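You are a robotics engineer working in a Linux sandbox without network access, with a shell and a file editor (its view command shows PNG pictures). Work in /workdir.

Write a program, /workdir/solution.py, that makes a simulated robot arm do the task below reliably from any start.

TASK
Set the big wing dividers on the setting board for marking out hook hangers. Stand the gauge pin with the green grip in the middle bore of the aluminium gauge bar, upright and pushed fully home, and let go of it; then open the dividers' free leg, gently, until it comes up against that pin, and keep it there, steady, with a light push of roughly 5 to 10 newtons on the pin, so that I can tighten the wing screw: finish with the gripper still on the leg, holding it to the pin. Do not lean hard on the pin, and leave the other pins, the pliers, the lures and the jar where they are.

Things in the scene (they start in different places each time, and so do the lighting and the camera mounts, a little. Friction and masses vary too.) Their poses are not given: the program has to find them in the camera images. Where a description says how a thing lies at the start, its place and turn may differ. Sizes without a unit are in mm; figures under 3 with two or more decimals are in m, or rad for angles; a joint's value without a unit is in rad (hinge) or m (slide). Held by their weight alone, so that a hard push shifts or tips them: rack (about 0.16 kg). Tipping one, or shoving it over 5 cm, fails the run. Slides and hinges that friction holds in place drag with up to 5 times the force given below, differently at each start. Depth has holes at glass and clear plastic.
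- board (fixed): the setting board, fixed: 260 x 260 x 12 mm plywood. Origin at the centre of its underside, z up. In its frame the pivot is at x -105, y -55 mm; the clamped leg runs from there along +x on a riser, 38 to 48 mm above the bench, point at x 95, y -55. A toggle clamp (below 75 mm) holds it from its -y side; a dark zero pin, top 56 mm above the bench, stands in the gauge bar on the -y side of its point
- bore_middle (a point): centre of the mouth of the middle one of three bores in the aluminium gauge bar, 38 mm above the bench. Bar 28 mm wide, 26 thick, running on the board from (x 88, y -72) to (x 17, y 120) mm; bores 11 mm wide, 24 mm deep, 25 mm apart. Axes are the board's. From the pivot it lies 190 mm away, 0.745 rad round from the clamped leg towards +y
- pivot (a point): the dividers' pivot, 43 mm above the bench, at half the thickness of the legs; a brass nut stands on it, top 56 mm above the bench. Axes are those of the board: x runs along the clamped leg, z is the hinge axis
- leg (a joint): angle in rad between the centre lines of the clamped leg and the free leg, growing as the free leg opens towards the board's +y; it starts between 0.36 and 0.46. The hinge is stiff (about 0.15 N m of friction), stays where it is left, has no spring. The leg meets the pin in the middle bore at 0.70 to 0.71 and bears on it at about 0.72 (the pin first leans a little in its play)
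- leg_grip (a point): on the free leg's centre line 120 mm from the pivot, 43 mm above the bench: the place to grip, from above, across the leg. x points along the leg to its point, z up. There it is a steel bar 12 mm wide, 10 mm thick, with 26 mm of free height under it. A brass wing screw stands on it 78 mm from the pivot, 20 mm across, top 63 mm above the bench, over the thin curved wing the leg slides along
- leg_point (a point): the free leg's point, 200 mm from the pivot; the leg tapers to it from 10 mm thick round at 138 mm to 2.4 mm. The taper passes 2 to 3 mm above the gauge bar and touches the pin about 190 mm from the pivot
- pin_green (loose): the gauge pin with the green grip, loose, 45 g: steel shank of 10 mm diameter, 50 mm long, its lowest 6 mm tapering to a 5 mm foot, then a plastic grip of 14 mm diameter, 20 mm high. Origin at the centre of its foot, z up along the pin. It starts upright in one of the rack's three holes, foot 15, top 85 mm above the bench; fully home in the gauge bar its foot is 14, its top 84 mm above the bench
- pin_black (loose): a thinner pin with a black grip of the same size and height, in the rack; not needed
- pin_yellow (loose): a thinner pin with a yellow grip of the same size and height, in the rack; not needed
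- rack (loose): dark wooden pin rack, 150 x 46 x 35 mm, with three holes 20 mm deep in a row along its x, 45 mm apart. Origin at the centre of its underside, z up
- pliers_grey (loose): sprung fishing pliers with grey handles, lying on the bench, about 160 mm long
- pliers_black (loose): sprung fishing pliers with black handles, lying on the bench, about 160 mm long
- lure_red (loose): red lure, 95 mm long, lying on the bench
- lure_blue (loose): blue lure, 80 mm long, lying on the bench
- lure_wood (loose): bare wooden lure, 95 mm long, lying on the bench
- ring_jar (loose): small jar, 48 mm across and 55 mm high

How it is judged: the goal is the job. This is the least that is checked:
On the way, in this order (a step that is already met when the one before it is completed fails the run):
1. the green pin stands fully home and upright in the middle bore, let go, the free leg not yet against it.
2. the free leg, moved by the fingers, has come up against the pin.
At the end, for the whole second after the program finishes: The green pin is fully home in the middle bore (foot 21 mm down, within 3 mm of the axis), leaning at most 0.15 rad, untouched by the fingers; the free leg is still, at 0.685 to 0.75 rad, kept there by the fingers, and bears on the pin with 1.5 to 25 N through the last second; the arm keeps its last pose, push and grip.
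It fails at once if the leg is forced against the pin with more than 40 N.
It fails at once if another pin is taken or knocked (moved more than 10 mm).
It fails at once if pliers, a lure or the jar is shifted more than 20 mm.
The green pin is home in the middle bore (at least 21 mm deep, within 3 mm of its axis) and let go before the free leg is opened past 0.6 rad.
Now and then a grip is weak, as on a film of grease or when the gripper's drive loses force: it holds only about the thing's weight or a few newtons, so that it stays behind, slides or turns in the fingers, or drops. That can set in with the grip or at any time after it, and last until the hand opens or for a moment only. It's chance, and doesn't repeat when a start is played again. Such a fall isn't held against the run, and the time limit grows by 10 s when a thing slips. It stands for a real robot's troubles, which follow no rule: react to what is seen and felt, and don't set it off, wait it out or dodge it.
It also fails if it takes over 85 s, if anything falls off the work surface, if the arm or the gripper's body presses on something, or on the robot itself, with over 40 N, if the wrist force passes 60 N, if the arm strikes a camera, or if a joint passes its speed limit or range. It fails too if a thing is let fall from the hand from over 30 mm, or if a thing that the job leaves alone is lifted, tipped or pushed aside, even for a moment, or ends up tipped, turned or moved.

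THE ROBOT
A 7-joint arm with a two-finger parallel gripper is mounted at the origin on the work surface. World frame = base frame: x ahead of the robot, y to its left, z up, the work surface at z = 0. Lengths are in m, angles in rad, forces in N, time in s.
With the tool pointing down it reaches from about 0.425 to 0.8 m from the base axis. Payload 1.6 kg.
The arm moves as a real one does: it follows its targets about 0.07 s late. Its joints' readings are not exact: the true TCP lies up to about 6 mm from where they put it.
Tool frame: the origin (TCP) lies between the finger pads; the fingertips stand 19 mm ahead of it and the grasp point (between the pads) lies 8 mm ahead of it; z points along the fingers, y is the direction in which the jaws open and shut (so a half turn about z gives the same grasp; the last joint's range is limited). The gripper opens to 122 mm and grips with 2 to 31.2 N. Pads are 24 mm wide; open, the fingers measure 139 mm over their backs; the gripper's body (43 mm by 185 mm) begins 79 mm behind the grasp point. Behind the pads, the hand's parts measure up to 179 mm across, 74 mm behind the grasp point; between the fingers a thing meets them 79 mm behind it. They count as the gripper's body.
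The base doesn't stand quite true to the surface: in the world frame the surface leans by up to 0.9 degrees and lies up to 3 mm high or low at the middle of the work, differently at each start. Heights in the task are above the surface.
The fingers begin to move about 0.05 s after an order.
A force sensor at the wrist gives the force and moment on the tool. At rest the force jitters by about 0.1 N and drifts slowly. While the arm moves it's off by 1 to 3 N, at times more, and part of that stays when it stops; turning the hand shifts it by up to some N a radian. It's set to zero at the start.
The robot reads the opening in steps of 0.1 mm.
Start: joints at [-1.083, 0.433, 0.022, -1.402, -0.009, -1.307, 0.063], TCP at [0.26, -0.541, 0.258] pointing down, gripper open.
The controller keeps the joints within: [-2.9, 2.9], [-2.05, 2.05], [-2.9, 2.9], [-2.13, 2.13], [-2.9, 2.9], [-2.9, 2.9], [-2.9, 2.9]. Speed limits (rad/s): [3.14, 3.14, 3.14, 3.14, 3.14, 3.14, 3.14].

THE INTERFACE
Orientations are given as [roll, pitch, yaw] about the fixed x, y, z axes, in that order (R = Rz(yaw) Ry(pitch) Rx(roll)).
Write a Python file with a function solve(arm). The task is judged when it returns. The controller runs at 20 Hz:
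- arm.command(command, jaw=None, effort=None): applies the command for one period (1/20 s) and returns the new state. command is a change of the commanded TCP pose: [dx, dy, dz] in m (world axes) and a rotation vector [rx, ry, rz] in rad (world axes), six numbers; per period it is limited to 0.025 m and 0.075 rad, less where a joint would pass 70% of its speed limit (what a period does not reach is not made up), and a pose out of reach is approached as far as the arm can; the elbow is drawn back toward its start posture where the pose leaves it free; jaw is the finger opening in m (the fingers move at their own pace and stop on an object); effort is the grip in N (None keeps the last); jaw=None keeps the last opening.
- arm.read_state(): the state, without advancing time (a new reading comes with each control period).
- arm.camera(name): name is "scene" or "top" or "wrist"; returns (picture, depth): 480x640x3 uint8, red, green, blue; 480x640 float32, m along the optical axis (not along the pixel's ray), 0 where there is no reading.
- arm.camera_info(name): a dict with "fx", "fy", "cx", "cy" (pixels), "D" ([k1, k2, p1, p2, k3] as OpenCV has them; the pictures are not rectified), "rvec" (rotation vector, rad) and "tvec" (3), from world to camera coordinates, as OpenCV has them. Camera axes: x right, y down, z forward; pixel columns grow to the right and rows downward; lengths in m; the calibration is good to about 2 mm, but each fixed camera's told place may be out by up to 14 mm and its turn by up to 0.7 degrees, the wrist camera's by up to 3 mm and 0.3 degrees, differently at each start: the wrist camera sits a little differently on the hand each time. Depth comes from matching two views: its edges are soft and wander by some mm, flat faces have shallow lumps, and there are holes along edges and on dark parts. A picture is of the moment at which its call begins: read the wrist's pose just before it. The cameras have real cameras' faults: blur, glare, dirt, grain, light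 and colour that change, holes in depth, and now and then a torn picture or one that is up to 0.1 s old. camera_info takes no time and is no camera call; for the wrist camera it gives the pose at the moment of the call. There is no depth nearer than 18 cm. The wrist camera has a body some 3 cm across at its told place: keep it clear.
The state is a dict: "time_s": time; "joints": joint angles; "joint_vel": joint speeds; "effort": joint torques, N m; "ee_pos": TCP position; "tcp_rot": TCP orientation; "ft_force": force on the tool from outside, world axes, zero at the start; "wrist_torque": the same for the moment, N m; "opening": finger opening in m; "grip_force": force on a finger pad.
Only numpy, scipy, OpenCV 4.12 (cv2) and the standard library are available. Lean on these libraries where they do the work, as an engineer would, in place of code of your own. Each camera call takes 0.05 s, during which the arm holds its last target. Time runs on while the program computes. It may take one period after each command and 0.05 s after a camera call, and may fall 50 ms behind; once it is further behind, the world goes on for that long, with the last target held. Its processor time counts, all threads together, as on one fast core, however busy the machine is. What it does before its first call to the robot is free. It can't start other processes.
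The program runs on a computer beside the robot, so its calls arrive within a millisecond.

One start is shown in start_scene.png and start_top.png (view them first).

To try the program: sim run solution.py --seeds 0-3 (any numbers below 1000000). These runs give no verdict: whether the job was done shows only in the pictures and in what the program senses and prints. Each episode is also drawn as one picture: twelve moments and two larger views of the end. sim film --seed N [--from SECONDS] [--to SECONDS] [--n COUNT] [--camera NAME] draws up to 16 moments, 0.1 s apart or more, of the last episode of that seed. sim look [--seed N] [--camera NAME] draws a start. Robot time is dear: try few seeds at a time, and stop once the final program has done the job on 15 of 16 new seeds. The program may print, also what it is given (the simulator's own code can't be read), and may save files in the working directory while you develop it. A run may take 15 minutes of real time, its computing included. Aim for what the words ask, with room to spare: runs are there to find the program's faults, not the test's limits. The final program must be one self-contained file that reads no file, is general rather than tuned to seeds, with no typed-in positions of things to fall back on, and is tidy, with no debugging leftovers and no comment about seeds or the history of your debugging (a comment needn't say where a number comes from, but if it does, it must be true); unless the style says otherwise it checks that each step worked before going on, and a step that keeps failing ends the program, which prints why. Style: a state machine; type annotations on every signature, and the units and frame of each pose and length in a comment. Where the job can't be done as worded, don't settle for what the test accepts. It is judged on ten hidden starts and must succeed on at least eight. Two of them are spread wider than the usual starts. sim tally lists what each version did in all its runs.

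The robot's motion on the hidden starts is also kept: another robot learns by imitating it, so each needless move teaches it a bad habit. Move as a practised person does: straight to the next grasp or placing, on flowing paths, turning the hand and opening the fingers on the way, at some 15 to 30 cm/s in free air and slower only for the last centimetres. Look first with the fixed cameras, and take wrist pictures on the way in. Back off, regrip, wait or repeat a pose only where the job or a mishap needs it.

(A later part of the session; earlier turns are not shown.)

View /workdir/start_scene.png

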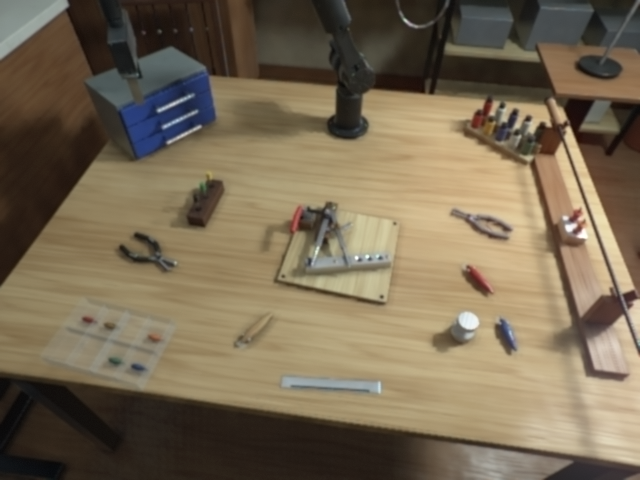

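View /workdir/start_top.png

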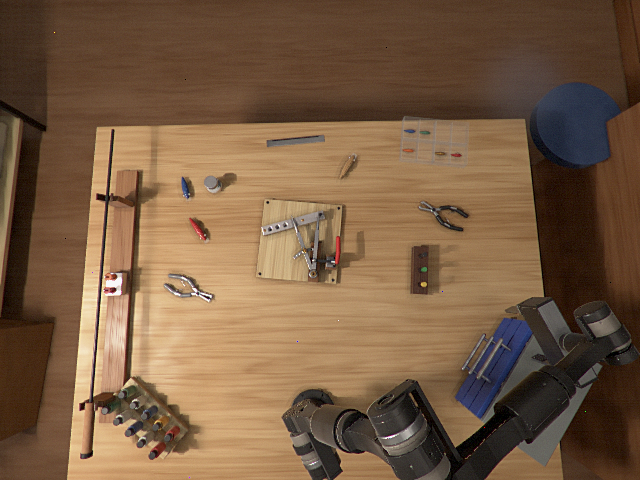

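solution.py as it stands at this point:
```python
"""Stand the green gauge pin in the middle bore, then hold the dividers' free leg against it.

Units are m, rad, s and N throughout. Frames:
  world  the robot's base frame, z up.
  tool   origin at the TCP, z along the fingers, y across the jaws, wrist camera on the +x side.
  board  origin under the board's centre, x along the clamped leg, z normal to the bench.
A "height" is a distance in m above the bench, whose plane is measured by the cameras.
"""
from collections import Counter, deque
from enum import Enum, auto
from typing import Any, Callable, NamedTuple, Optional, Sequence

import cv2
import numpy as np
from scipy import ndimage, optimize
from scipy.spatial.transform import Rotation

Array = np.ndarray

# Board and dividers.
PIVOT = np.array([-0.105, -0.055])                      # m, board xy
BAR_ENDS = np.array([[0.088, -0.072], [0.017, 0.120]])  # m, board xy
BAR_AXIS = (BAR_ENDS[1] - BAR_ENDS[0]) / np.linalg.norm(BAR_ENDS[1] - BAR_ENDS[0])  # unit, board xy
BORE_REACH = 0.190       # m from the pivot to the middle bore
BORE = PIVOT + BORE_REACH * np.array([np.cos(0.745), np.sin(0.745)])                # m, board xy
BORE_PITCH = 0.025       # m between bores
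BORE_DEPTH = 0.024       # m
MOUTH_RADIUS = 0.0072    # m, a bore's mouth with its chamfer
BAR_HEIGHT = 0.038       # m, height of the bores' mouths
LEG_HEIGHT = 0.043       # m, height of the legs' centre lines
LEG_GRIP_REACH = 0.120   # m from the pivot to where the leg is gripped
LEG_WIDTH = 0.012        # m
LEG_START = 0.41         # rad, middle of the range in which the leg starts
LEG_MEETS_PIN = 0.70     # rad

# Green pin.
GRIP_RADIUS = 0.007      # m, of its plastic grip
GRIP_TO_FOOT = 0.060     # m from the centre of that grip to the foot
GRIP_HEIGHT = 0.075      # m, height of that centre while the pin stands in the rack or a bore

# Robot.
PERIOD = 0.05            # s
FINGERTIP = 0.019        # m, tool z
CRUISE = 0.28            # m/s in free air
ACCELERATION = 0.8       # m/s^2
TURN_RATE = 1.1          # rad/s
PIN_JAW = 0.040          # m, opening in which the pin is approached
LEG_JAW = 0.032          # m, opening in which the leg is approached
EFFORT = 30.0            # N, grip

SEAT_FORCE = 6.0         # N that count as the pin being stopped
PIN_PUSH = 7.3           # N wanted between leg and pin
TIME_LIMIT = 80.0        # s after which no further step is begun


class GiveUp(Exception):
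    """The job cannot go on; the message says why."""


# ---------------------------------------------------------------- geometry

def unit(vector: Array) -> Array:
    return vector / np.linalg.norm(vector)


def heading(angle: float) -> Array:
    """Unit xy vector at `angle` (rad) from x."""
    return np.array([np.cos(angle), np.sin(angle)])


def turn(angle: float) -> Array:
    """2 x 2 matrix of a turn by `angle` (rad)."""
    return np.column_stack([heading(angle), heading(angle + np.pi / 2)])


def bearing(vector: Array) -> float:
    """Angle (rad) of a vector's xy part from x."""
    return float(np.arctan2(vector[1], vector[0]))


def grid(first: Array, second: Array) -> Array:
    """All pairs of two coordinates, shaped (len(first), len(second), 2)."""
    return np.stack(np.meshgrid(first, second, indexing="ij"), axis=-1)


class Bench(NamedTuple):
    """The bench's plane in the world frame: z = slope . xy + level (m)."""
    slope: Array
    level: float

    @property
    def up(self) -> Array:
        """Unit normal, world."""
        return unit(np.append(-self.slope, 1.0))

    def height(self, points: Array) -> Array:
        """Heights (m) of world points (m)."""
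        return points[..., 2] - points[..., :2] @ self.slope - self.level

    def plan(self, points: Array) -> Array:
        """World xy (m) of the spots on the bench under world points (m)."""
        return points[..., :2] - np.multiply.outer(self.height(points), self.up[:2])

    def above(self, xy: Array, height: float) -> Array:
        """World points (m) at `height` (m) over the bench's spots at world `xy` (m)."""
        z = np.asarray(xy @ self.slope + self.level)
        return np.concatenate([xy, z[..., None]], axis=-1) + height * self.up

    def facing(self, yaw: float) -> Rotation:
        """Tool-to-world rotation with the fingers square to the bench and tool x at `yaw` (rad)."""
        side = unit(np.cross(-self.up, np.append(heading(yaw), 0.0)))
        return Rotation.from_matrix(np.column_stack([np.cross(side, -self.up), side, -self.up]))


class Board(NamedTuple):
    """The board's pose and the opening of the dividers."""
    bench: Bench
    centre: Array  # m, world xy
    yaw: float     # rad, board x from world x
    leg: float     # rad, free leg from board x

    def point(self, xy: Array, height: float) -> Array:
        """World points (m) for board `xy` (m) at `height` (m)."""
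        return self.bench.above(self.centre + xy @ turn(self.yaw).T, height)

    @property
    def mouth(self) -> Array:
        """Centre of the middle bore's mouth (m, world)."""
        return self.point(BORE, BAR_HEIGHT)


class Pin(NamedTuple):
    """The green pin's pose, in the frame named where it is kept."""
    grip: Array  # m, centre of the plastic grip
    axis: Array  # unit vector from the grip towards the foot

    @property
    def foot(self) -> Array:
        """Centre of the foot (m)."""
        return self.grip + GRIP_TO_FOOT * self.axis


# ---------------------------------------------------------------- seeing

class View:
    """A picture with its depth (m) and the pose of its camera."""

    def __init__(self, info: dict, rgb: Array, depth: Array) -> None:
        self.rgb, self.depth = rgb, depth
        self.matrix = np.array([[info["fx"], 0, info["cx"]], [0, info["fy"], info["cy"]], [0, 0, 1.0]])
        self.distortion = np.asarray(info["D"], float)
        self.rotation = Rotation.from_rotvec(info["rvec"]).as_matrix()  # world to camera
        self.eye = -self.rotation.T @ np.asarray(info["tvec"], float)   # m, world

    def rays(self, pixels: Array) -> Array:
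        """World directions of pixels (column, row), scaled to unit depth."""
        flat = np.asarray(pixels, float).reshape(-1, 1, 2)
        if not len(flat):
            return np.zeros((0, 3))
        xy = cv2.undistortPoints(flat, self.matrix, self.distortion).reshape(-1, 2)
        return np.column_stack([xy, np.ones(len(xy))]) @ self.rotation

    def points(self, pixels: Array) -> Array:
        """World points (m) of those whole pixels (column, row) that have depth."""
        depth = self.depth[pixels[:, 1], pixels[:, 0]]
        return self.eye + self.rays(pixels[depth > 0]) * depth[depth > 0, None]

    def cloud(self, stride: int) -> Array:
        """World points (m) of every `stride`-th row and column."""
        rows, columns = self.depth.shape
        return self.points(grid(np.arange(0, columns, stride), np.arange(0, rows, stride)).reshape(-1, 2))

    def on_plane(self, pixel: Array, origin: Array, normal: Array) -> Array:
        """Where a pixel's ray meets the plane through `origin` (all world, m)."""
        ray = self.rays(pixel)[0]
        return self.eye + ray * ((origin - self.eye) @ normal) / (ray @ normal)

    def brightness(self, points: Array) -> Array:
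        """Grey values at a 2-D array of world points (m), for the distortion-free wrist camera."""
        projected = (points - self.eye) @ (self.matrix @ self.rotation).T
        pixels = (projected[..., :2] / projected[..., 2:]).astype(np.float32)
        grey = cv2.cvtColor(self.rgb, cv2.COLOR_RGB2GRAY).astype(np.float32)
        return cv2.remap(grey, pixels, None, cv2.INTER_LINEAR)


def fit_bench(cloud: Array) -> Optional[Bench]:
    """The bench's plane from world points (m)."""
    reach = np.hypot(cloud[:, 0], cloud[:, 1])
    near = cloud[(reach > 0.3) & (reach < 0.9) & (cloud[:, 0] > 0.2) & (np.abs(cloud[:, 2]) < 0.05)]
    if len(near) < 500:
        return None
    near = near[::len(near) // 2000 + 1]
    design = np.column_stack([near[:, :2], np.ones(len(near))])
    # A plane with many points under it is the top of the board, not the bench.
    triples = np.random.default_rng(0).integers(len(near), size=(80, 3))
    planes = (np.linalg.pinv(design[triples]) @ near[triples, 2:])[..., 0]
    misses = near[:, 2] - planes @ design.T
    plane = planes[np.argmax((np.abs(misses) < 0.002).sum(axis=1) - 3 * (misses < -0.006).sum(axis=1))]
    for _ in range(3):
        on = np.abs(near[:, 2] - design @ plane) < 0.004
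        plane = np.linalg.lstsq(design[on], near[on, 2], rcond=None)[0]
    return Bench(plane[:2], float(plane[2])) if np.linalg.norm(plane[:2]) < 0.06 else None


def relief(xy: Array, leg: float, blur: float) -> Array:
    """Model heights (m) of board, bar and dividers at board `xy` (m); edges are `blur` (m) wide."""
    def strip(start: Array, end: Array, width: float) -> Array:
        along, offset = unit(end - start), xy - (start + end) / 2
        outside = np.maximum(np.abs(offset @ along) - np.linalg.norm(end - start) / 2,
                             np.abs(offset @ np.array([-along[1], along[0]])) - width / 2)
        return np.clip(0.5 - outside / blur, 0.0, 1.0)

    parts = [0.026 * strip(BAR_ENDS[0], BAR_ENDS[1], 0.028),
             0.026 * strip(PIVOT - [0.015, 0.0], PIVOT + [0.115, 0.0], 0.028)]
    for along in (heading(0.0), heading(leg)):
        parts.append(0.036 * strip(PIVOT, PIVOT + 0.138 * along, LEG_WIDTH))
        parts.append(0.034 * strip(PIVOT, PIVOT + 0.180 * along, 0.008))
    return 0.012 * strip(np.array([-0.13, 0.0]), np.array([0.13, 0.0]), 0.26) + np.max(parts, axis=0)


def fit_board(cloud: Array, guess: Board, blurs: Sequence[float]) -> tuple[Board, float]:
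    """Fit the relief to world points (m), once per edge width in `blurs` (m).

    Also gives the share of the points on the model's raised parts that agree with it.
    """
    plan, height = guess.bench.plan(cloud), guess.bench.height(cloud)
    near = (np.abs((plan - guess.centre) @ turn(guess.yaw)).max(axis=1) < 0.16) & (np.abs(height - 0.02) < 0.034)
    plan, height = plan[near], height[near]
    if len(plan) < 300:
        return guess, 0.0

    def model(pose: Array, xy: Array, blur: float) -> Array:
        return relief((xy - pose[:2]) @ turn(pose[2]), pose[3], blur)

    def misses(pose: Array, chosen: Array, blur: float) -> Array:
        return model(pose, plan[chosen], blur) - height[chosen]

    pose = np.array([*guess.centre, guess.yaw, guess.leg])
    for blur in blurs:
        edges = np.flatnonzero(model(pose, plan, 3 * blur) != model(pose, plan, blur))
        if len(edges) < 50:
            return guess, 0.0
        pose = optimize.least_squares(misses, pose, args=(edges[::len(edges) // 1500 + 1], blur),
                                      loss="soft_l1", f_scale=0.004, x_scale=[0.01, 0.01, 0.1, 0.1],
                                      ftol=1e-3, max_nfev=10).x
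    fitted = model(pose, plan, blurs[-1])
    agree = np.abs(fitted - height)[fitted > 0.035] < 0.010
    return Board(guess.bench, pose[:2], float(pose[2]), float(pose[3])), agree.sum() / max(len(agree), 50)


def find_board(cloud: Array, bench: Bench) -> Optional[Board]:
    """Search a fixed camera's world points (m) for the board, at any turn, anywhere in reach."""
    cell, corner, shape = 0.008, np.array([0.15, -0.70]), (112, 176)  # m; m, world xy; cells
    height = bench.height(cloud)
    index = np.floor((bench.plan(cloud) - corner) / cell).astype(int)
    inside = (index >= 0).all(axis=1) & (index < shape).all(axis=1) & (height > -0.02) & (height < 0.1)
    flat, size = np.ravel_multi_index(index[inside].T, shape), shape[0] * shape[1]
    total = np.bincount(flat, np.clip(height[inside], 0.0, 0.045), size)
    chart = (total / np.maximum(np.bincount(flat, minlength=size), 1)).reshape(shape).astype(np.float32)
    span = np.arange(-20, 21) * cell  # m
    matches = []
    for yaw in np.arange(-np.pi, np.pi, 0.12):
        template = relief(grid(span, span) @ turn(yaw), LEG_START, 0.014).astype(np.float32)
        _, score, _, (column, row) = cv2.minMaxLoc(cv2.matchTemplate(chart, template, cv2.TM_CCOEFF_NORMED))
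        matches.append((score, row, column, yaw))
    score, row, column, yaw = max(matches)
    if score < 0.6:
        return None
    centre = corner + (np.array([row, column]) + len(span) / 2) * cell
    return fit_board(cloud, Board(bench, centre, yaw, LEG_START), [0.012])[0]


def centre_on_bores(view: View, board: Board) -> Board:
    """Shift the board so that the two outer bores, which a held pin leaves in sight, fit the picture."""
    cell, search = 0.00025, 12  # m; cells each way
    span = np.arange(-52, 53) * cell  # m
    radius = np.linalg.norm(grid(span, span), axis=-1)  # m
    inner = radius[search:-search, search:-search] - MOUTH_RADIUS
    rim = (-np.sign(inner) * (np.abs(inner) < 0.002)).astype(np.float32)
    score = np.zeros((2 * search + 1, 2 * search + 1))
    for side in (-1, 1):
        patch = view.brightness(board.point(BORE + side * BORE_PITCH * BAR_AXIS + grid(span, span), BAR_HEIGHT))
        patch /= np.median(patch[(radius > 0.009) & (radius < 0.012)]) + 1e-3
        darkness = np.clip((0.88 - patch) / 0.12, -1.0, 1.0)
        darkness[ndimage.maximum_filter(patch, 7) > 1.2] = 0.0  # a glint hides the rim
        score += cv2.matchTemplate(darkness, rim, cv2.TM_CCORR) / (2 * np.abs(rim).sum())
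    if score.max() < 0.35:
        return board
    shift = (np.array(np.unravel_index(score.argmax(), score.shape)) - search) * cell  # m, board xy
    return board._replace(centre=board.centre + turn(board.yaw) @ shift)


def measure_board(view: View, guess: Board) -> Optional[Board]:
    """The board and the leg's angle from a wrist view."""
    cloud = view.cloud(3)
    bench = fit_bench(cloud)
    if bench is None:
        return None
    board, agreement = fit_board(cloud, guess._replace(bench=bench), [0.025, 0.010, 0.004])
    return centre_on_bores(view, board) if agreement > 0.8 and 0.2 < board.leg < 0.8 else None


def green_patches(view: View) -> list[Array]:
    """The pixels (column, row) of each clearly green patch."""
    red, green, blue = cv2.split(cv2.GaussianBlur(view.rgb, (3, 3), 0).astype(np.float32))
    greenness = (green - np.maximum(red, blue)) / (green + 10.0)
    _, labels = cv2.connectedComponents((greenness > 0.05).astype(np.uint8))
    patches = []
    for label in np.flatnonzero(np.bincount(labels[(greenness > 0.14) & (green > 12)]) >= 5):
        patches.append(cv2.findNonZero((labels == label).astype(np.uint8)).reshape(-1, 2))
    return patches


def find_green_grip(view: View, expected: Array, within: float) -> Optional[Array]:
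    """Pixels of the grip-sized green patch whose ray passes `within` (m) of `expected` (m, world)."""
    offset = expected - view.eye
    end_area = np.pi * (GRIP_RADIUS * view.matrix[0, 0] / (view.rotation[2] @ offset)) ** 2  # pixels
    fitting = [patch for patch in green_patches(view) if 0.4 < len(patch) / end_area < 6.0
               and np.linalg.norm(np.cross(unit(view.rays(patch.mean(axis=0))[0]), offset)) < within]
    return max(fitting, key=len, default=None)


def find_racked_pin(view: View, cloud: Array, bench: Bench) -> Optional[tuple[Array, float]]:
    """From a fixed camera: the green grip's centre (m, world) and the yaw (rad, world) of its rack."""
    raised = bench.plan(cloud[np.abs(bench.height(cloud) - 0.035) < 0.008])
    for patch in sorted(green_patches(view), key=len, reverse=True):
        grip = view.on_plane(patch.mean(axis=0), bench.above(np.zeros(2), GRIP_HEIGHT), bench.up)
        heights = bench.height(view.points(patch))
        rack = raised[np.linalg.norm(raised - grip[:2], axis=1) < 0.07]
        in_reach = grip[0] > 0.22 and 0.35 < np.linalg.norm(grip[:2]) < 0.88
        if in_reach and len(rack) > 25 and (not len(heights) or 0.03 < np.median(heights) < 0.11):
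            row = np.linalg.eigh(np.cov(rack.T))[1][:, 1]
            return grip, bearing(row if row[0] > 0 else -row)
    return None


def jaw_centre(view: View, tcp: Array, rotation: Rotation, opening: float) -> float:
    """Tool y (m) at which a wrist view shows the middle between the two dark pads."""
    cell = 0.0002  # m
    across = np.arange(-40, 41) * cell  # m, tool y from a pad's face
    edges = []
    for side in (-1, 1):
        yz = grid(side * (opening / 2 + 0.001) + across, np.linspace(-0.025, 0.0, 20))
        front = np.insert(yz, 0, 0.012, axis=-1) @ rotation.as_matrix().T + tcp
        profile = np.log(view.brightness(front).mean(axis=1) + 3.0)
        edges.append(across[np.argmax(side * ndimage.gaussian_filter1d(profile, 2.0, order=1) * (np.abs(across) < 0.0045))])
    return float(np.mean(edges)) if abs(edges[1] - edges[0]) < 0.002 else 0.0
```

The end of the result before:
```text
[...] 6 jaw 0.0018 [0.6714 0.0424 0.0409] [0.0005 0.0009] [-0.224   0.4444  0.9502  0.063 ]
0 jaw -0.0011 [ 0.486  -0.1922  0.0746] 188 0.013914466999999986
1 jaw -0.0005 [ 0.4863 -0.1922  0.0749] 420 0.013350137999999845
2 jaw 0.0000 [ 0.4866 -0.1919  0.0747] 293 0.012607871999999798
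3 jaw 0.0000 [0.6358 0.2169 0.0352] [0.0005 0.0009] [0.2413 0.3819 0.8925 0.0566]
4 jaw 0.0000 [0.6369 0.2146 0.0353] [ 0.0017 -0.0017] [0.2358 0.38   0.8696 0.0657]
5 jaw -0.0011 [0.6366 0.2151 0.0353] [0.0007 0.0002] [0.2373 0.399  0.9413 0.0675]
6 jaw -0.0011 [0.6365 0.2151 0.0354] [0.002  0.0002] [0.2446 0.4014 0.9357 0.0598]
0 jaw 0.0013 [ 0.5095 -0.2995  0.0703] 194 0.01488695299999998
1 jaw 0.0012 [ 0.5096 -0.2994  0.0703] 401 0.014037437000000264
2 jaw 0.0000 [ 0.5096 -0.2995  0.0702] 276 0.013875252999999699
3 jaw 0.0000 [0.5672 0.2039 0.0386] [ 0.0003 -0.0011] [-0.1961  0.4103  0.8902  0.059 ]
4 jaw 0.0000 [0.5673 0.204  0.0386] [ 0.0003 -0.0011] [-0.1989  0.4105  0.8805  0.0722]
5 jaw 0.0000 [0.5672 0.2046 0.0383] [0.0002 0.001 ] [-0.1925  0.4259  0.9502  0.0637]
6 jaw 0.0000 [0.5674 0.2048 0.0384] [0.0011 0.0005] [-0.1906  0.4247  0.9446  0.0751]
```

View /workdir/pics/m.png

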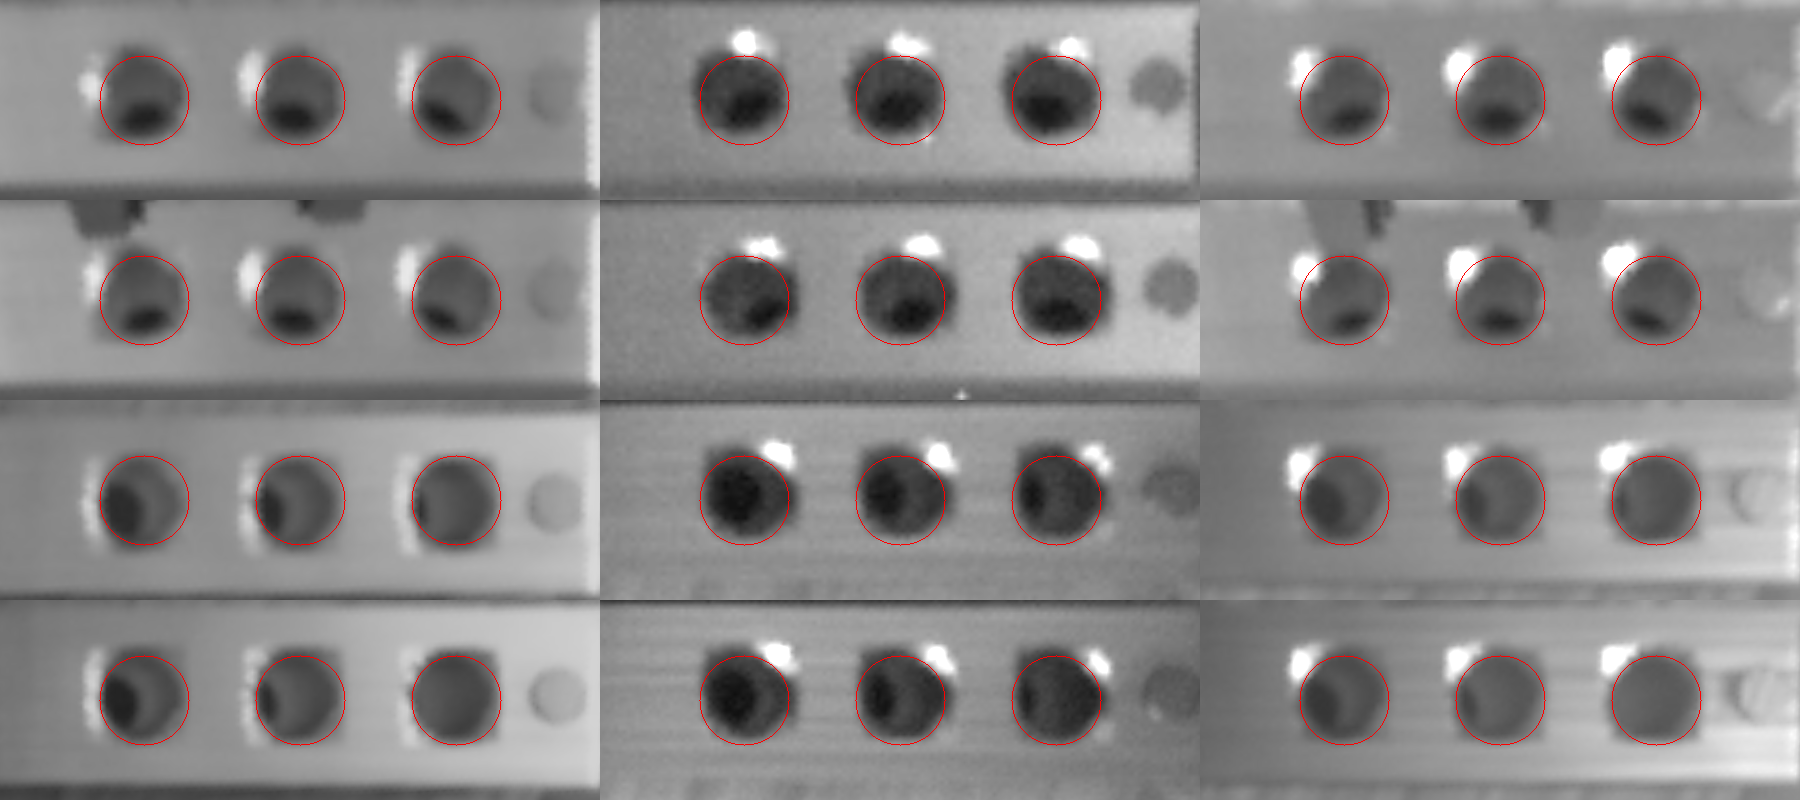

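```bash
cd /workdir; python3 - <<'E'
import re
s=open('solution.py').read()
a=s.index('def centre_on_bores');b=s.index('def measure_board')
s=s[:a]+s[b:]
s=s.replace('return centre_on_bores(view, board) if agreement > 0.8','return board if agreement > 0.75')
s=re.sub(r'^(BAR_AXIS|BORE_PITCH|MOUTH_RADIUS).*\n','',s,flags=re.M)
s=s.replace('''        edges.append(across[np.argmax(side * ndimage.gaussian_filter1d(profile, 2.0, order=1) * (np.abs(across) < 0.0045))])
''','''        brightening = side * ndimage.gaussian_filter1d(profile, 2.0, order=1)
        edges.append(across[np.argmax(brightening * (np.abs(across) < 0.0045))])
''').replace('opening / 2 + 0.001','opening / 2 + 0.0015')
s+='''

# ---------------------------------------------------------------- moving

def rounded_path(corners: Sequence[Array], radius: float) -> Array:
    """Points (m, world) along straight lines through `corners`, blended within `radius` (m) of each."""
    path = [corners[0]]
    t = np.linspace(0.0, 1.0, 15)[:, None]
    for corner, after in zip(corners[1:-1], corners[2:]):
        back, ahead = path[-1] - corner, after - corner
        back = back * min(0.6, radius / (np.linalg.norm(back) + 1e-9))
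        ahead = ahead * min(0.6, radius / (np.linalg.norm(ahead) + 1e-9))
        path.extend(corner + (1 - t) ** 2 * back + t ** 2 * ahead)
    return np.array([*path, corners[-1]])


def give_way(force: Array) -> Array:
    """The step (m) by which the hand yields to a sideways force (N), in the same frame."""
    size = np.linalg.norm(force)
    return force / (size + 1e-9) * np.clip(0.00012 * (size - 1.5), 0.0, 0.0008)


class Hand:
    """The gripper: its readings, its wrist camera and its motion in the world frame."""

    def __init__(self, arm: Any) -> None:
        self.arm = arm
        self.state = arm.read_state()
        self.target, self.aim = self.tcp, self.rotation      # wanted TCP (m, world) and tool rotation
        self.due_at, self.due_aim = self.tcp, self.rotation  # the same, delayed as the arm delays them
        self.wrenches: deque[Array] = deque([np.zeros(6)], maxlen=3)  # N and N m, world axes
        self.zero = np.zeros(6)                                       # N and N m, world axes

    @property
    def tcp(self) -> Array:
        """Measured TCP (m, world)."""
        return np.array(self.state["ee_pos"], float)

    @property
    def rotation(self) -> Rotation:
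        """Measured tool-to-world rotation."""
        return Rotation.from_euler("xyz", self.state["tcp_rot"])

    @property
    def opening(self) -> float:
        """Gap between the pads (m)."""
        return float(self.state["opening"])

    @property
    def force(self) -> Array:
        """Force on the tool since the last tare (N, world axes)."""
        return (self.wrenches[-1] - self.zero)[:3]

    @property
    def moment(self) -> Array:
        """Moment on the tool since the last tare (N m, world axes)."""
        return (self.wrenches[-1] - self.zero)[3:]

    def tare(self) -> None:
        self.zero = np.mean(self.wrenches, axis=0)

    def look(self, camera: str = "wrist") -> View:
        self.state = self.arm.read_state()
        info = self.arm.camera_info(camera)
        return View(info, *self.arm.camera(camera))

    def step(self, target: Array, aim: Rotation, jaw: Optional[float] = None, free: bool = True) -> None:
        """One period towards `target` (m, world) and `aim`, with the jaws going to `jaw` (m).

        While the hand is `free` of contact, the arm's tracking error is trimmed away as well.
        """
        move, twist = target - self.target, (aim * self.aim.inv()).as_rotvec()
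        if free:
            move += 0.15 * (self.due_at - self.tcp)
            twist += 0.15 * (self.due_aim * self.rotation.inv()).as_rotvec()
        self.state = self.arm.command(np.concatenate([move, twist]), jaw=jaw, effort=EFFORT)
        self.wrenches.append(np.concatenate([self.state["ft_force"], self.state["wrist_torque"]]))
        self.target, self.aim = target, aim
        self.due_at = self.due_at + 0.41 * (target - self.due_at)
        self.due_aim = Rotation.from_rotvec(0.41 * (aim * self.due_aim.inv()).as_rotvec()) * self.due_aim
        if np.linalg.norm(self.force) > 35.0:
            raise GiveUp("the hand ran into something")
        if np.linalg.norm(self.due_at - self.tcp) > 0.05:
            raise GiveUp("the arm cannot follow its path")

    def glide(self, corners: Sequence[Array], aim: Rotation, speed: float = CRUISE, jaw: Optional[float] = None,
              brake: Callable[[], bool] = lambda: False) -> bool:
        """Move smoothly past `corners` (m, world) at `speed` (m/s), turning to `aim` on the way.

        Gives False if `brake` called for an early stop.
        """
        path = rounded_path([self.target, *corners], 0.07)
        along = np.append(0.0, np.cumsum(np.linalg.norm(np.diff(path, axis=0), axis=1)))  # m
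        start, twist = self.aim, (aim * self.aim.inv()).as_rotvec()
        speed = min(speed, np.sqrt(ACCELERATION * along[-1]) + 1e-6)
        duration = max(along[-1] / speed, 1.2 * np.linalg.norm(twist) / TURN_RATE)
        pace = np.ones(2)
        for span in (duration, speed / ACCELERATION):
            pace = np.convolve(pace, np.ones(int(span / PERIOD) + 1))
        for share in np.cumsum(pace) / pace.sum():
            point = np.array([np.interp(share * along[-1], along, axis) for axis in path.T])
            stride = point - self.target
            self.step(point, Rotation.from_rotvec(np.interp(share, [0.1, 0.95], [0.0, 1.0]) * twist) * start, jaw)
            if brake():
                for fading in (0.75, 0.5, 0.25, 0.0):
                    self.step(self.target + fading * stride, self.aim)
                return False
        return True

    def hold(self, periods: int) -> None:
        for _ in range(periods):
            self.step(self.target, self.aim)

    def close(self) -> None:
        """Shut the jaws until they stop, yielding sideways to what they meet."""
        openings = deque([self.opening], maxlen=3)  # m
        for period in range(30):
            self.step(self.target + give_way(self.force * [1, 1, 0]), self.aim, 0.0, free=self.opening > 0.02)
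            openings.append(self.opening)
            if period >= 4 and np.ptp(openings) < 0.0003:
                return

    def open(self, jaw: float) -> None:
        """Start opening to `jaw` (m) and return once the pads are well clear."""
        for _ in range(20):
            self.step(self.target, self.aim, jaw, free=False)
            if self.opening > jaw - 0.008:
                return
        raise GiveUp("the jaws do not open")


# ---------------------------------------------------------------- the job

class State(Enum):
    SURVEY = auto()
    REACH_PIN = auto()
    GRASP_PIN = auto()
    CARRY_PIN = auto()
    SEAT_PIN = auto()
    FIND_LOST_PIN = auto()
    REACH_LEG = auto()
    GRASP_LEG = auto()
    OPEN_LEG = auto()
    PRESS_LEG = auto()
    DONE = auto()


class Job:
    """The state machine: each state's method does its step, checks it and names the next state."""

    MAX_VISITS = 5

    def __init__(self, arm: Any) -> None:
        self.hand = Hand(arm)
        self.visits: Counter[State] = Counter()
        self.trouble = "none"     # the latest thing that went wrong
        self.board: Board
        self.pin: Pin             # world: where the green pin was last known to be
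        self.held: Pin            # tool: the green pin in the fingers
        self.pin_yaw = 0.0        # rad, world: tool x for gripping the standing pin
        self.jaw_offset = 0.0     # m, tool y at which the wrist camera sees the middle of the jaws
        self.drag = 0.0           # N at the pin's radius that the hinge's friction takes

    def run(self) -> None:
        steps = {State.SURVEY: self.survey, State.REACH_PIN: self.reach_pin, State.GRASP_PIN: self.grasp_pin,
                 State.CARRY_PIN: self.carry_pin, State.SEAT_PIN: self.seat_pin,
                 State.FIND_LOST_PIN: self.find_lost_pin,
                 State.REACH_LEG: self.reach_leg, State.GRASP_LEG: self.grasp_leg,
                 State.OPEN_LEG: self.open_leg, State.PRESS_LEG: self.press_leg}
        state = State.SURVEY
        while state is not State.DONE:
            self.visits[state] += 1
            if self.visits[state] > self.MAX_VISITS:
                raise GiveUp(f"{state.name} was tried {self.MAX_VISITS} times; last trouble: {self.trouble}")
            if self.hand.state["time_s"] > TIME_LIMIT:
                raise GiveUp(f"no time left for {state.name}; last trouble: {self.trouble}")
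            state = steps[state]()

    def setback(self, trouble: str, remedy: State) -> State:
        print(f"{trouble}; going to {remedy.name}")
        self.trouble = trouble
        return remedy

    # ---- the pin

    def survey(self) -> State:
        """Find the board and the racked pin with the fixed cameras."""
        board, racked = None, None
        for camera in ("top", "scene"):
            view = self.hand.look(camera)
            cloud = view.cloud(2)
            bench = fit_bench(cloud)
            if bench is not None:
                board = board or find_board(cloud, bench)
                racked = racked or find_racked_pin(view, cloud, bench)
            if board and racked:
                self.board, self.pin, self.pin_yaw = board, Pin(racked[0], -board.bench.up), racked[1]
                return State.REACH_PIN
        return self.setback(f"the {'green pin' if board else 'board'} is not to be seen", State.SURVEY)

    def reach_pin(self) -> State:
        """Come down over the standing pin, keeping most of the present height until close to it."""
        hand, bench = self.hand, self.board.bench
        hover = self.pin.grip + 0.055 * bench.up  # m, world
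        rise = max(0.02, 0.6 * (hand.target - hover) @ bench.up)  # m
        hand.glide([hover + rise * bench.up, hover], bench.facing(self.pin_yaw), jaw=PIN_JAW)
        return State.GRASP_PIN

    def grasp_pin(self) -> State:
        """Centre the jaws on the standing pin by the wrist camera and grip it."""
        hand = self.hand
        hand.hold(2)
        view = hand.look()
        bench, patch = fit_bench(view.cloud(6)), find_green_grip(view, self.pin.grip, 0.045)
        if bench is None or patch is None:
            return self.setback("the green pin is not under the hand", State.FIND_LOST_PIN)
        grip = view.on_plane(patch.mean(axis=0), bench.above(np.zeros(2), GRIP_HEIGHT), bench.up)  # m, world
        self.pin = Pin(grip, -bench.up)
        self.jaw_offset = jaw_centre(view, hand.tcp, hand.rotation, hand.opening)
        aim = bench.facing(self.pin_yaw)
        hand.tare()
        if not hand.glide([grip - aim.apply([0.0, self.jaw_offset, z]) for z in (0.035, 0.003)], aim, 0.12,
                          brake=lambda: hand.force[2] > SEAT_FORCE):
            return self.setback("the fingers met something beside the pin", State.FIND_LOST_PIN)
        hand.hold(1)
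        hand.tare()
        return self.take_hold()

    def take_hold(self) -> State:
        """Close on the pin and see how it sits in the fingers."""
        hand = self.hand
        hand.close()
        view = hand.look()
        patch = find_green_grip(view, self.pin.grip, 0.012)
        if patch is None or not self.grips_pin():
            return self.setback("the fingers missed the pin", State.FIND_LOST_PIN)
        grip = view.on_plane(patch.mean(axis=0), self.pin.grip, self.board.bench.up)  # m, world
        axis = hand.aim.inv().apply(self.pin.axis) * [1, 0, 1]  # the pads square the pin to tool y
        self.held = Pin(hand.rotation.inv().apply(grip - hand.tcp), unit(axis))
        return State.CARRY_PIN

    def grips_pin(self) -> bool:
        return abs(self.hand.opening - 2 * GRIP_RADIUS) < 0.003

    def track_held_pin(self) -> bool:
        """Note how far the pin has slid along its axis in the fingers; False if it is gone."""
        hand = self.hand
        for _ in range(2):
            view = hand.look()
            self.pin = Pin(hand.tcp + hand.rotation.apply(self.held.grip), hand.rotation.apply(self.held.axis))
            patch = find_green_grip(view, self.pin.grip, 0.018)
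            if patch is not None and self.grips_pin():
                across = np.cross(self.pin.axis, hand.rotation.apply([0.0, 1.0, 0.0]))
                slide = (view.on_plane(patch.mean(axis=0), self.pin.grip, across) - self.pin.grip) @ self.pin.axis  # m
                self.held = self.held._replace(grip=self.held.grip + slide * self.held.axis)
                return True
        return False

    def over_bore(self, clearance: float) -> tuple[Array, Rotation]:
        """TCP (m, world) and rotation that hold the pin upright, its foot `clearance` (m) over the mouth."""
        board = self.board
        lean = np.arctan2(self.held.axis[0], self.held.axis[2])  # rad, about tool y
        aim = board.bench.facing(board.yaw + LEG_START) * Rotation.from_euler("y", -lean)
        return board.mouth + clearance * board.bench.up - aim.apply(self.held.foot), aim

    def carry_pin(self) -> State:
        """Draw the pin straight up and carry it over everything to the middle bore."""
        hand, up = self.hand, self.board.bench.up
        (high, aim), (low, _) = self.over_bore(0.062), self.over_bore(0.028)
        lifted = hand.target + max((high - hand.target) @ up, 0.01) * up  # m, world
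        hand.glide([lifted, high, low], aim, brake=lambda: not self.grips_pin())
        return State.SEAT_PIN

    def seat_pin(self) -> State:
        """Find the bore by the wrist camera and push the pin home."""
        hand = self.hand
        hand.hold(1)
        if not self.track_held_pin():
            return self.setback("the pin slipped out of the fingers", State.FIND_LOST_PIN)
        board = measure_board(hand.look(), self.board)
        if board is None:
            hand.glide([hand.target + 0.015 * self.board.bench.up], hand.aim)
            return self.setback("the wrist camera cannot make out the gauge bar", State.SEAT_PIN)
        self.board = board
        self.push_down()
        if not self.track_held_pin():
            return self.setback("the pin slipped out of the fingers at the bore", State.FIND_LOST_PIN)
        if abs(self.foot_depth() - BORE_DEPTH) > 0.004:
            trouble = f"the pin stopped {1000 * self.foot_depth():.0f} mm below the mouth"
            hand.glide([self.over_bore(0.028)[0]], hand.aim, 0.1)
            return self.setback(trouble, State.SEAT_PIN)
        self.pin = Pin(board.point(BORE, GRIP_HEIGHT), -board.bench.up)
        return State.REACH_LEG

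    def foot_depth(self) -> float:
        """How far (m) the held pin's foot is below the bore's mouth."""
        foot = self.hand.tcp + self.hand.rotation.apply(self.held.foot)  # m, world
        return float((self.board.mouth - foot) @ self.board.bench.up)

    def push_down(self) -> None:
        """Lower the pin into the bore, letting its taper steer the hand, until it is stopped."""
        hand, up = self.hand, self.board.bench.up
        goal, aim = self.over_bore(0.0)
        aside = goal - hand.target - ((goal - hand.target) @ up) * up  # m, world, still to go sideways
        hand.tare()
        stopped, feed = 0, 0.0  # periods; m per period
        for _ in range(120):
            depth, load = self.foot_depth(), hand.force @ up
            stopped = stopped + 1 if load > SEAT_FORCE else 0
            if stopped >= (2 if depth > BORE_DEPTH - 0.003 else 12) or depth > BORE_DEPTH + 0.008:
                return
            feed = min(feed + 0.001, np.interp(depth, [-0.010, -0.002, 0.015, 0.020], [0.004, 0.002, 0.002, 0.0006]))
            if depth > -0.010 and np.linalg.norm(aside) > 0.001:
                feed *= 0.3
            shift = aside * min(0.4, 0.004 / (np.linalg.norm(aside) + 1e-9))  # m, world
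            aside = aside - shift
            free = depth < 0.0 and load < 3.0
            if not free:
                shift = shift + give_way(hand.force - load * up)
            sink = feed * np.clip((SEAT_FORCE + 2.0 - load) / SEAT_FORCE, -0.3, 1.0)  # m
            hand.step(hand.target + shift - sink * up, aim, free=free)

    def find_lost_pin(self) -> State:
        raise GiveUp("lost")

    # ---- the leg

    def on_leg(self, angle: float) -> tuple[Array, Rotation]:
        """TCP (m, world) and rotation that grip the free leg when it stands at `angle` (rad)."""
        aim = self.board.bench.facing(self.board.yaw + angle)
        spot = self.board.point(PIVOT + LEG_GRIP_REACH * heading(angle), LEG_HEIGHT)  # m, world
        return spot - aim.apply([0.0, self.jaw_offset, 0.007]), aim

    def leg_angle(self) -> float:
        """The gripped leg's angle (rad), from where the jaws are."""
        jaws = self.hand.tcp + self.hand.rotation.apply([0.0, self.jaw_offset, 0.007])  # m, world
        return bearing((jaws - self.board.point(PIVOT, LEG_HEIGHT))[:2] @ turn(self.board.yaw))

    def leg_load(self) -> float:
        """The hand's opening moment about the pivot, as a force (N) at the pin's radius."""
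        lever = self.hand.tcp - self.board.point(PIVOT, LEG_HEIGHT)  # m, world
        return float(-(np.cross(lever, self.hand.force) + self.hand.moment) @ self.board.bench.up / BORE_REACH)

    def swing(self, angle: float) -> None:
        """Turn the hand by `angle` (rad) about the pivot for one period, yielding in other directions."""
        hand, pivot, up = self.hand, self.board.point(PIVOT, LEG_HEIGHT), self.board.bench.up
        spin, forward = Rotation.from_rotvec(angle * up), unit(np.cross(up, hand.target - pivot))
        slack = give_way(hand.force - (hand.force @ forward) * forward)  # m, world
        hand.step(pivot + spin.apply(hand.target - pivot) + 0.5 * slack, spin * hand.aim, free=False)

    def grips_leg(self) -> bool:
        return abs(self.hand.opening - LEG_WIDTH) < 0.003

    def pin_stands_home(self) -> bool:
        grip = self.board.point(BORE, GRIP_HEIGHT)  # m, world
        return any(find_green_grip(self.hand.look(), grip, 0.006) is not None for _ in range(3))

    def reach_leg(self) -> State:
        """Let go of the pin, hop across to the free leg, and see that the pin has stayed."""
        hand, up = self.hand, self.board.bench.up
        hand.open(LEG_JAW)
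        spot, aim = self.on_leg(self.board.leg)
        # The jaws draw back along their own slot, so that the pin passes out between them.
        clear = hand.target + 0.025 * up - 0.035 * unit(hand.aim.apply([1.0, 0.0, 0.0]) * [1, 1, 0])  # m, world
        hand.glide([clear, spot + 0.052 * up, spot + 0.040 * up], aim, 0.18)
        if not self.pin_stands_home():
            return self.setback("the pin is not standing in the middle bore", State.FIND_LOST_PIN)
        return State.GRASP_LEG

    def grasp_leg(self) -> State:
        """Come down astride the leg and grip it."""
        hand = self.hand
        spot, aim = self.on_leg(self.board.leg)
        hand.tare()
        if hand.glide([spot], aim, 0.10, LEG_JAW, brake=lambda: hand.force[2] > SEAT_FORCE):
            hand.hold(3)
            hand.tare()
            hand.close()
            if self.grips_leg():
                return State.OPEN_LEG
        hand.open(LEG_JAW)
        hand.glide([spot + 0.080 * self.board.bench.up], aim)
        hand.hold(2)
        self.board = measure_board(hand.look(), self.board) or self.board
        return self.setback("the fingers missed the leg", State.GRASP_LEG)

    def regrip_leg(self) -> State:
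        """Take the push off a leg that has come loose in the jaws, and open them for a fresh grip."""
        self.board = self.board._replace(leg=self.leg_angle() - (self.hand.opening - LEG_WIDTH) / 2 / LEG_GRIP_REACH)
        self.hand.open(LEG_JAW)
        return self.setback("the grip on the leg gave way", State.GRASP_LEG)

    def open_leg(self) -> State:
        """Swing the leg open, weighing the hinge's drag on the way, and creep up to the pin."""
        start, loads, rate = self.leg_angle(), [], 0.0  # rad; N; rad per period
        for _ in range(200):
            angle, load = self.leg_angle(), self.leg_load()
            if not self.grips_leg():
                return self.regrip_leg()
            if angle < LEG_MEETS_PIN - 0.03:
                if load > 12.0:
                    raise GiveUp(f"the leg is blocked at {angle:.2f} rad, short of the pin")
                if angle > start + 0.03:
                    loads.append(load)
                    self.drag = float(np.median(loads[-12:]))
            elif load > self.drag + 3.0:
                return State.PRESS_LEG
            elif angle > LEG_MEETS_PIN + 0.08:
                break
            rate = min(rate + 0.003, np.interp(angle, [LEG_MEETS_PIN - 0.12, LEG_MEETS_PIN - 0.02], [0.016, 0.003]))
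            self.swing(rate)
        raise GiveUp("the leg did not meet the pin")

    def press_leg(self) -> State:
        """Bring the push on the pin to PIN_PUSH and see it stay there with the hand at rest."""
        errors: deque[float] = deque(maxlen=12)  # N
        for _ in range(160):
            if not self.grips_leg():
                return self.regrip_leg()
            if self.leg_angle() > LEG_MEETS_PIN + 0.09:
                raise GiveUp("the pin gave way to the leg")
            errors.append(PIN_PUSH + self.drag - self.leg_load())
            if len(errors) == errors.maxlen and np.abs(errors).max() < 0.8:
                print(f"the leg is held against the pin with about {PIN_PUSH - errors[-1]:.1f} N")
                return State.DONE
            self.swing(float(np.clip(0.0006 * errors[-1], -0.003, 0.003)))
        return self.setback("the push on the pin does not settle", State.PRESS_LEG)


def solve(arm: Any) -> None:
    try:
        Job(arm).run()
    except GiveUp as reason:
        print(f"stopped: {reason}")
'''
open('solution.py','w').write(s)
E
cat > harness.py <<'E'

# ---- development harness
import pickle
np.set_printoptions(precision=4,suppress=True,linewidth=160)
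INJECT=None
class Spy:
    def __init__(s,arm): s.a=arm; s.log=[]; s.pics=[]; s.tag=''; s.job=None; s.mem={}
    def read_state(s): return s.a.read_state()
    def camera_info(s,n): return s.a.camera_info(n)
    def camera(s,n):
        st,i=s.a.read_state(),s.a.camera_info(n); r=s.a.camera(n); s.pics.append((s.tag,n,st,i,*r)); return r
    def command(s,c,jaw=None,effort=None):
        if INJECT: jaw,effort=INJECT(s,jaw,effort)
        st=s.a.command(c,jaw=jaw,effort=effort); j=s.job; x=()
        if s.tag=='seat_pin': x=(j.foot_depth(),)
        if s.tag in('open_leg','press_leg','after'): x=(j.leg_angle(),j.leg_load())
        s.log.append((s.tag,np.array(c),st,j.hand.zero,j.hand.target,x)); return st
def solve(arm):
    spy=Spy(arm); job=spy.job=Job(spy); key=spy.key=int(abs(arm.camera_info('top')['tvec'][0])*1e7); print('key',key)
    def wrap(n):
        f=getattr(job,n)
        def g():
            spy.tag=n; k=len(spy.log); r=f(); h=job.hand; x=''
            if n in('grasp_pin','grasp_lying_pin') and hasattr(job,'held'): x=f'held {job.held.grip*1000} {job.held.axis} jaw {job.jaw_offset*1000:.1f}'
            if n=='seat_pin': x=f'held {job.held.grip*1000} foot-mouth {(h.tcp+h.rotation.apply(job.held.foot)-job.board.mouth)*1000} leg {job.board.leg:.3f}'
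            if n in('grasp_leg','open_leg','press_leg'): x=f'ang {job.leg_angle():.3f} load {job.leg_load():.1f} drag {job.drag:.1f}'
            F=max([np.linalg.norm(l[2]['ft_force']-l[3][:3]) for l in spy.log[k:]],default=0)
            if x or F>6 or 'lost' in n: print(f"{h.state['time_s']:.2f} {n} F{F:.1f} open {h.opening*1000:.1f} g{h.state['grip_force']:.0f}",x)
            return r
        setattr(job,n,g)
    for st in State:
        if st is not State.DONE: wrap(st.name.lower())
    try:
        job.run(); spy.tag='after'; L=[]
        for _ in range(22): job.hand.step(job.hand.target,job.hand.aim,free=False); L.append((job.leg_load()-job.drag,job.leg_angle()))
        print('after',np.min(L,0),np.max(L,0))
    except GiveUp as e: print('STOPPED',e)
    finally:
        spy.camera('wrist'); pickle.dump((spy.log,spy.pics),open(f'd/r_{key}.pkl','wb'))
E
cat solution.py harness.py > dev.py; sim run dev.py --seeds 0-2
```

```text
seed 0: ran (17.85 s)
  peaks (forces smoothed over 0.04 s; joint_speed as a share of its limit): {'wrist_N': 19.73, 'joint_speed': 0.23}
  printed:
    key 320143
    3.20 grasp_pin F2.7 open 13.2 g30 held [2.9505 1.1044 3.1377] [ 0. -0.  1.] jaw 1.7
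    the pin stopped -6 mm below the mouth; going to SEAT_PIN
    7.30 seat_pin F20.4 open 13.2 g30 held [ 2.9505  1.1044 -3.0095] foot-mouth [-2.2116  1.3264 22.0258] leg 0.435
    the pin stopped 18 mm below the mouth; going to SEAT_PIN
    9.60 seat_pin F8.9 open 13.2 g30 held [ 2.9505  1.1044 -2.6276] foot-mouth [ 0.6366 -3.7798 29.4574] leg 0.436
    the pin stopped 18 mm below the mouth; going to SEAT_PIN
    11.90 seat_pin F9.8 open 13.2 g30 held [ 2.9505  1.1044 -2.7667] foot-mouth [ 0.2815  1.9998 29.3168] leg 0.434
    the pin stopped 19 mm below the mouth; going to SEAT_PIN
    14.15 seat_pin F10.8 open 13.2 g30 held [ 2.9505  1.1044 -2.5808] foot-mouth [-0.0682 -1.644  29.7154] leg 0.436
    the pin stopped 19 mm below the mouth; going to SEAT_PIN
    16.50 seat_pin F9.6 open 13.2 g30 held [ 2.9505  1.1044 -2.5621] foot-mouth [ 1.3398 -2.3093 29.7874] leg 0.432
    STOPPED SEAT_PIN was tried 5 times; last trouble: the pin stopped 19 mm below the mouth
seed 1: ran (19.6 s)
  peaks (forces smoothed over 0.04 s; joint_speed as a share of its limit): {'wrist_N': 13.91, 'joint_speed': 0.2}
  printed:
    key 35848
    3.35 grasp_pin F2.5 open 13.2 g30 held [ 1.4221 -1.2282  3.2128] [-0. -0.  1.] jaw -0.4
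    the pin stopped 1 mm below the mouth; going to SEAT_PIN
    7.55 seat_pin F10.8 open 13.2 g30 held [ 1.4221 -1.2282  4.36  ] foot-mouth [ 1.0942  9.0289 27.9433] leg 0.385
    the pin stopped 2 mm below the mouth; going to SEAT_PIN
    9.30 seat_pin F12.1 open 13.1 g30 held [ 1.4221 -1.2282  4.5454] foot-mouth [ 1.6069 -4.2309 24.8243] leg 0.386
    11.10 seat_pin F7.1 open 13.1 g30 held [ 1.4221 -1.2282  4.04  ] foot-mouth [ -0.9613  -0.7535 -24.9924] leg 0.387
    12.20 reach_leg F6.8 open 32.0 g0 
    13.25 grasp_leg F2.9 open 11.9 g30 ang 0.383 load 0.4 drag 0.0
    15.20 open_leg F7.4 open 11.9 g30 ang 0.702 load 7.1 drag 3.9
    the leg is held against the pin with about 7.0 N
    17.15 press_leg F10.9 open 12.1 g31 ang 0.706 load 10.8 drag 3.9
    after [6.6701 0.7062] [7.8149 0.707 ]
seed 2: ran (20.27 s, 0.07 s of it while the program computed)
  peaks (forces smoothed over 0.04 s; joint_speed as a share of its limit): {'wrist_N': 17.94, 'joint_speed': 0.23}
  printed:
    key 444500
    3.27 grasp_pin F2.2 open 13.1 g30 held [3.7083 1.2985 3.505 ] [-0.  0.  1.] jaw 1.3
    the pin stopped -2 mm below the mouth; going to SEAT_PIN
    7.78 seat_pin F16.1 open 13.1 g30 held [3.7083 1.2985 0.9407] foot-mouth [-0.7931 12.547  27.8071] leg 0.416
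    the pin stopped -3 mm below the mouth; going to SEAT_PIN
    9.43 seat_pin F19.0 open 13.1 g30 held [3.7083 1.2985 0.2221] foot-mouth [-0.8067 -0.8915 22.7841] leg 0.409
    11.18 seat_pin F8.2 open 13.1 g30 held [3.7083 1.2985 1.6228] foot-mouth [  0.972   -0.8117 -22.3242] leg 0.415
    12.28 reach_leg F8.3 open 32.0 g0 
    13.38 grasp_leg F2.9 open 11.9 g30 ang 0.410 load -0.5 drag 0.0
    15.43 open_leg F5.1 open 11.9 g30 ang 0.702 load 5.6 drag 2.0
    the leg is held against the pin with about 6.7 N
    17.82 press_leg F8.1 open 12.3 g31 ang 0.706 load 8.7 drag 2.0
    after [6.6908 0.7055] [6.9012 0.7059]
seed 0 drawn, picture: /workdir/pics/film_8_0.png
seed 1 drawn, picture: /workdir/pics/film_8_1.png
seed 2 drawn, picture: /workdir/pics/film_8_2.png
3 run
```

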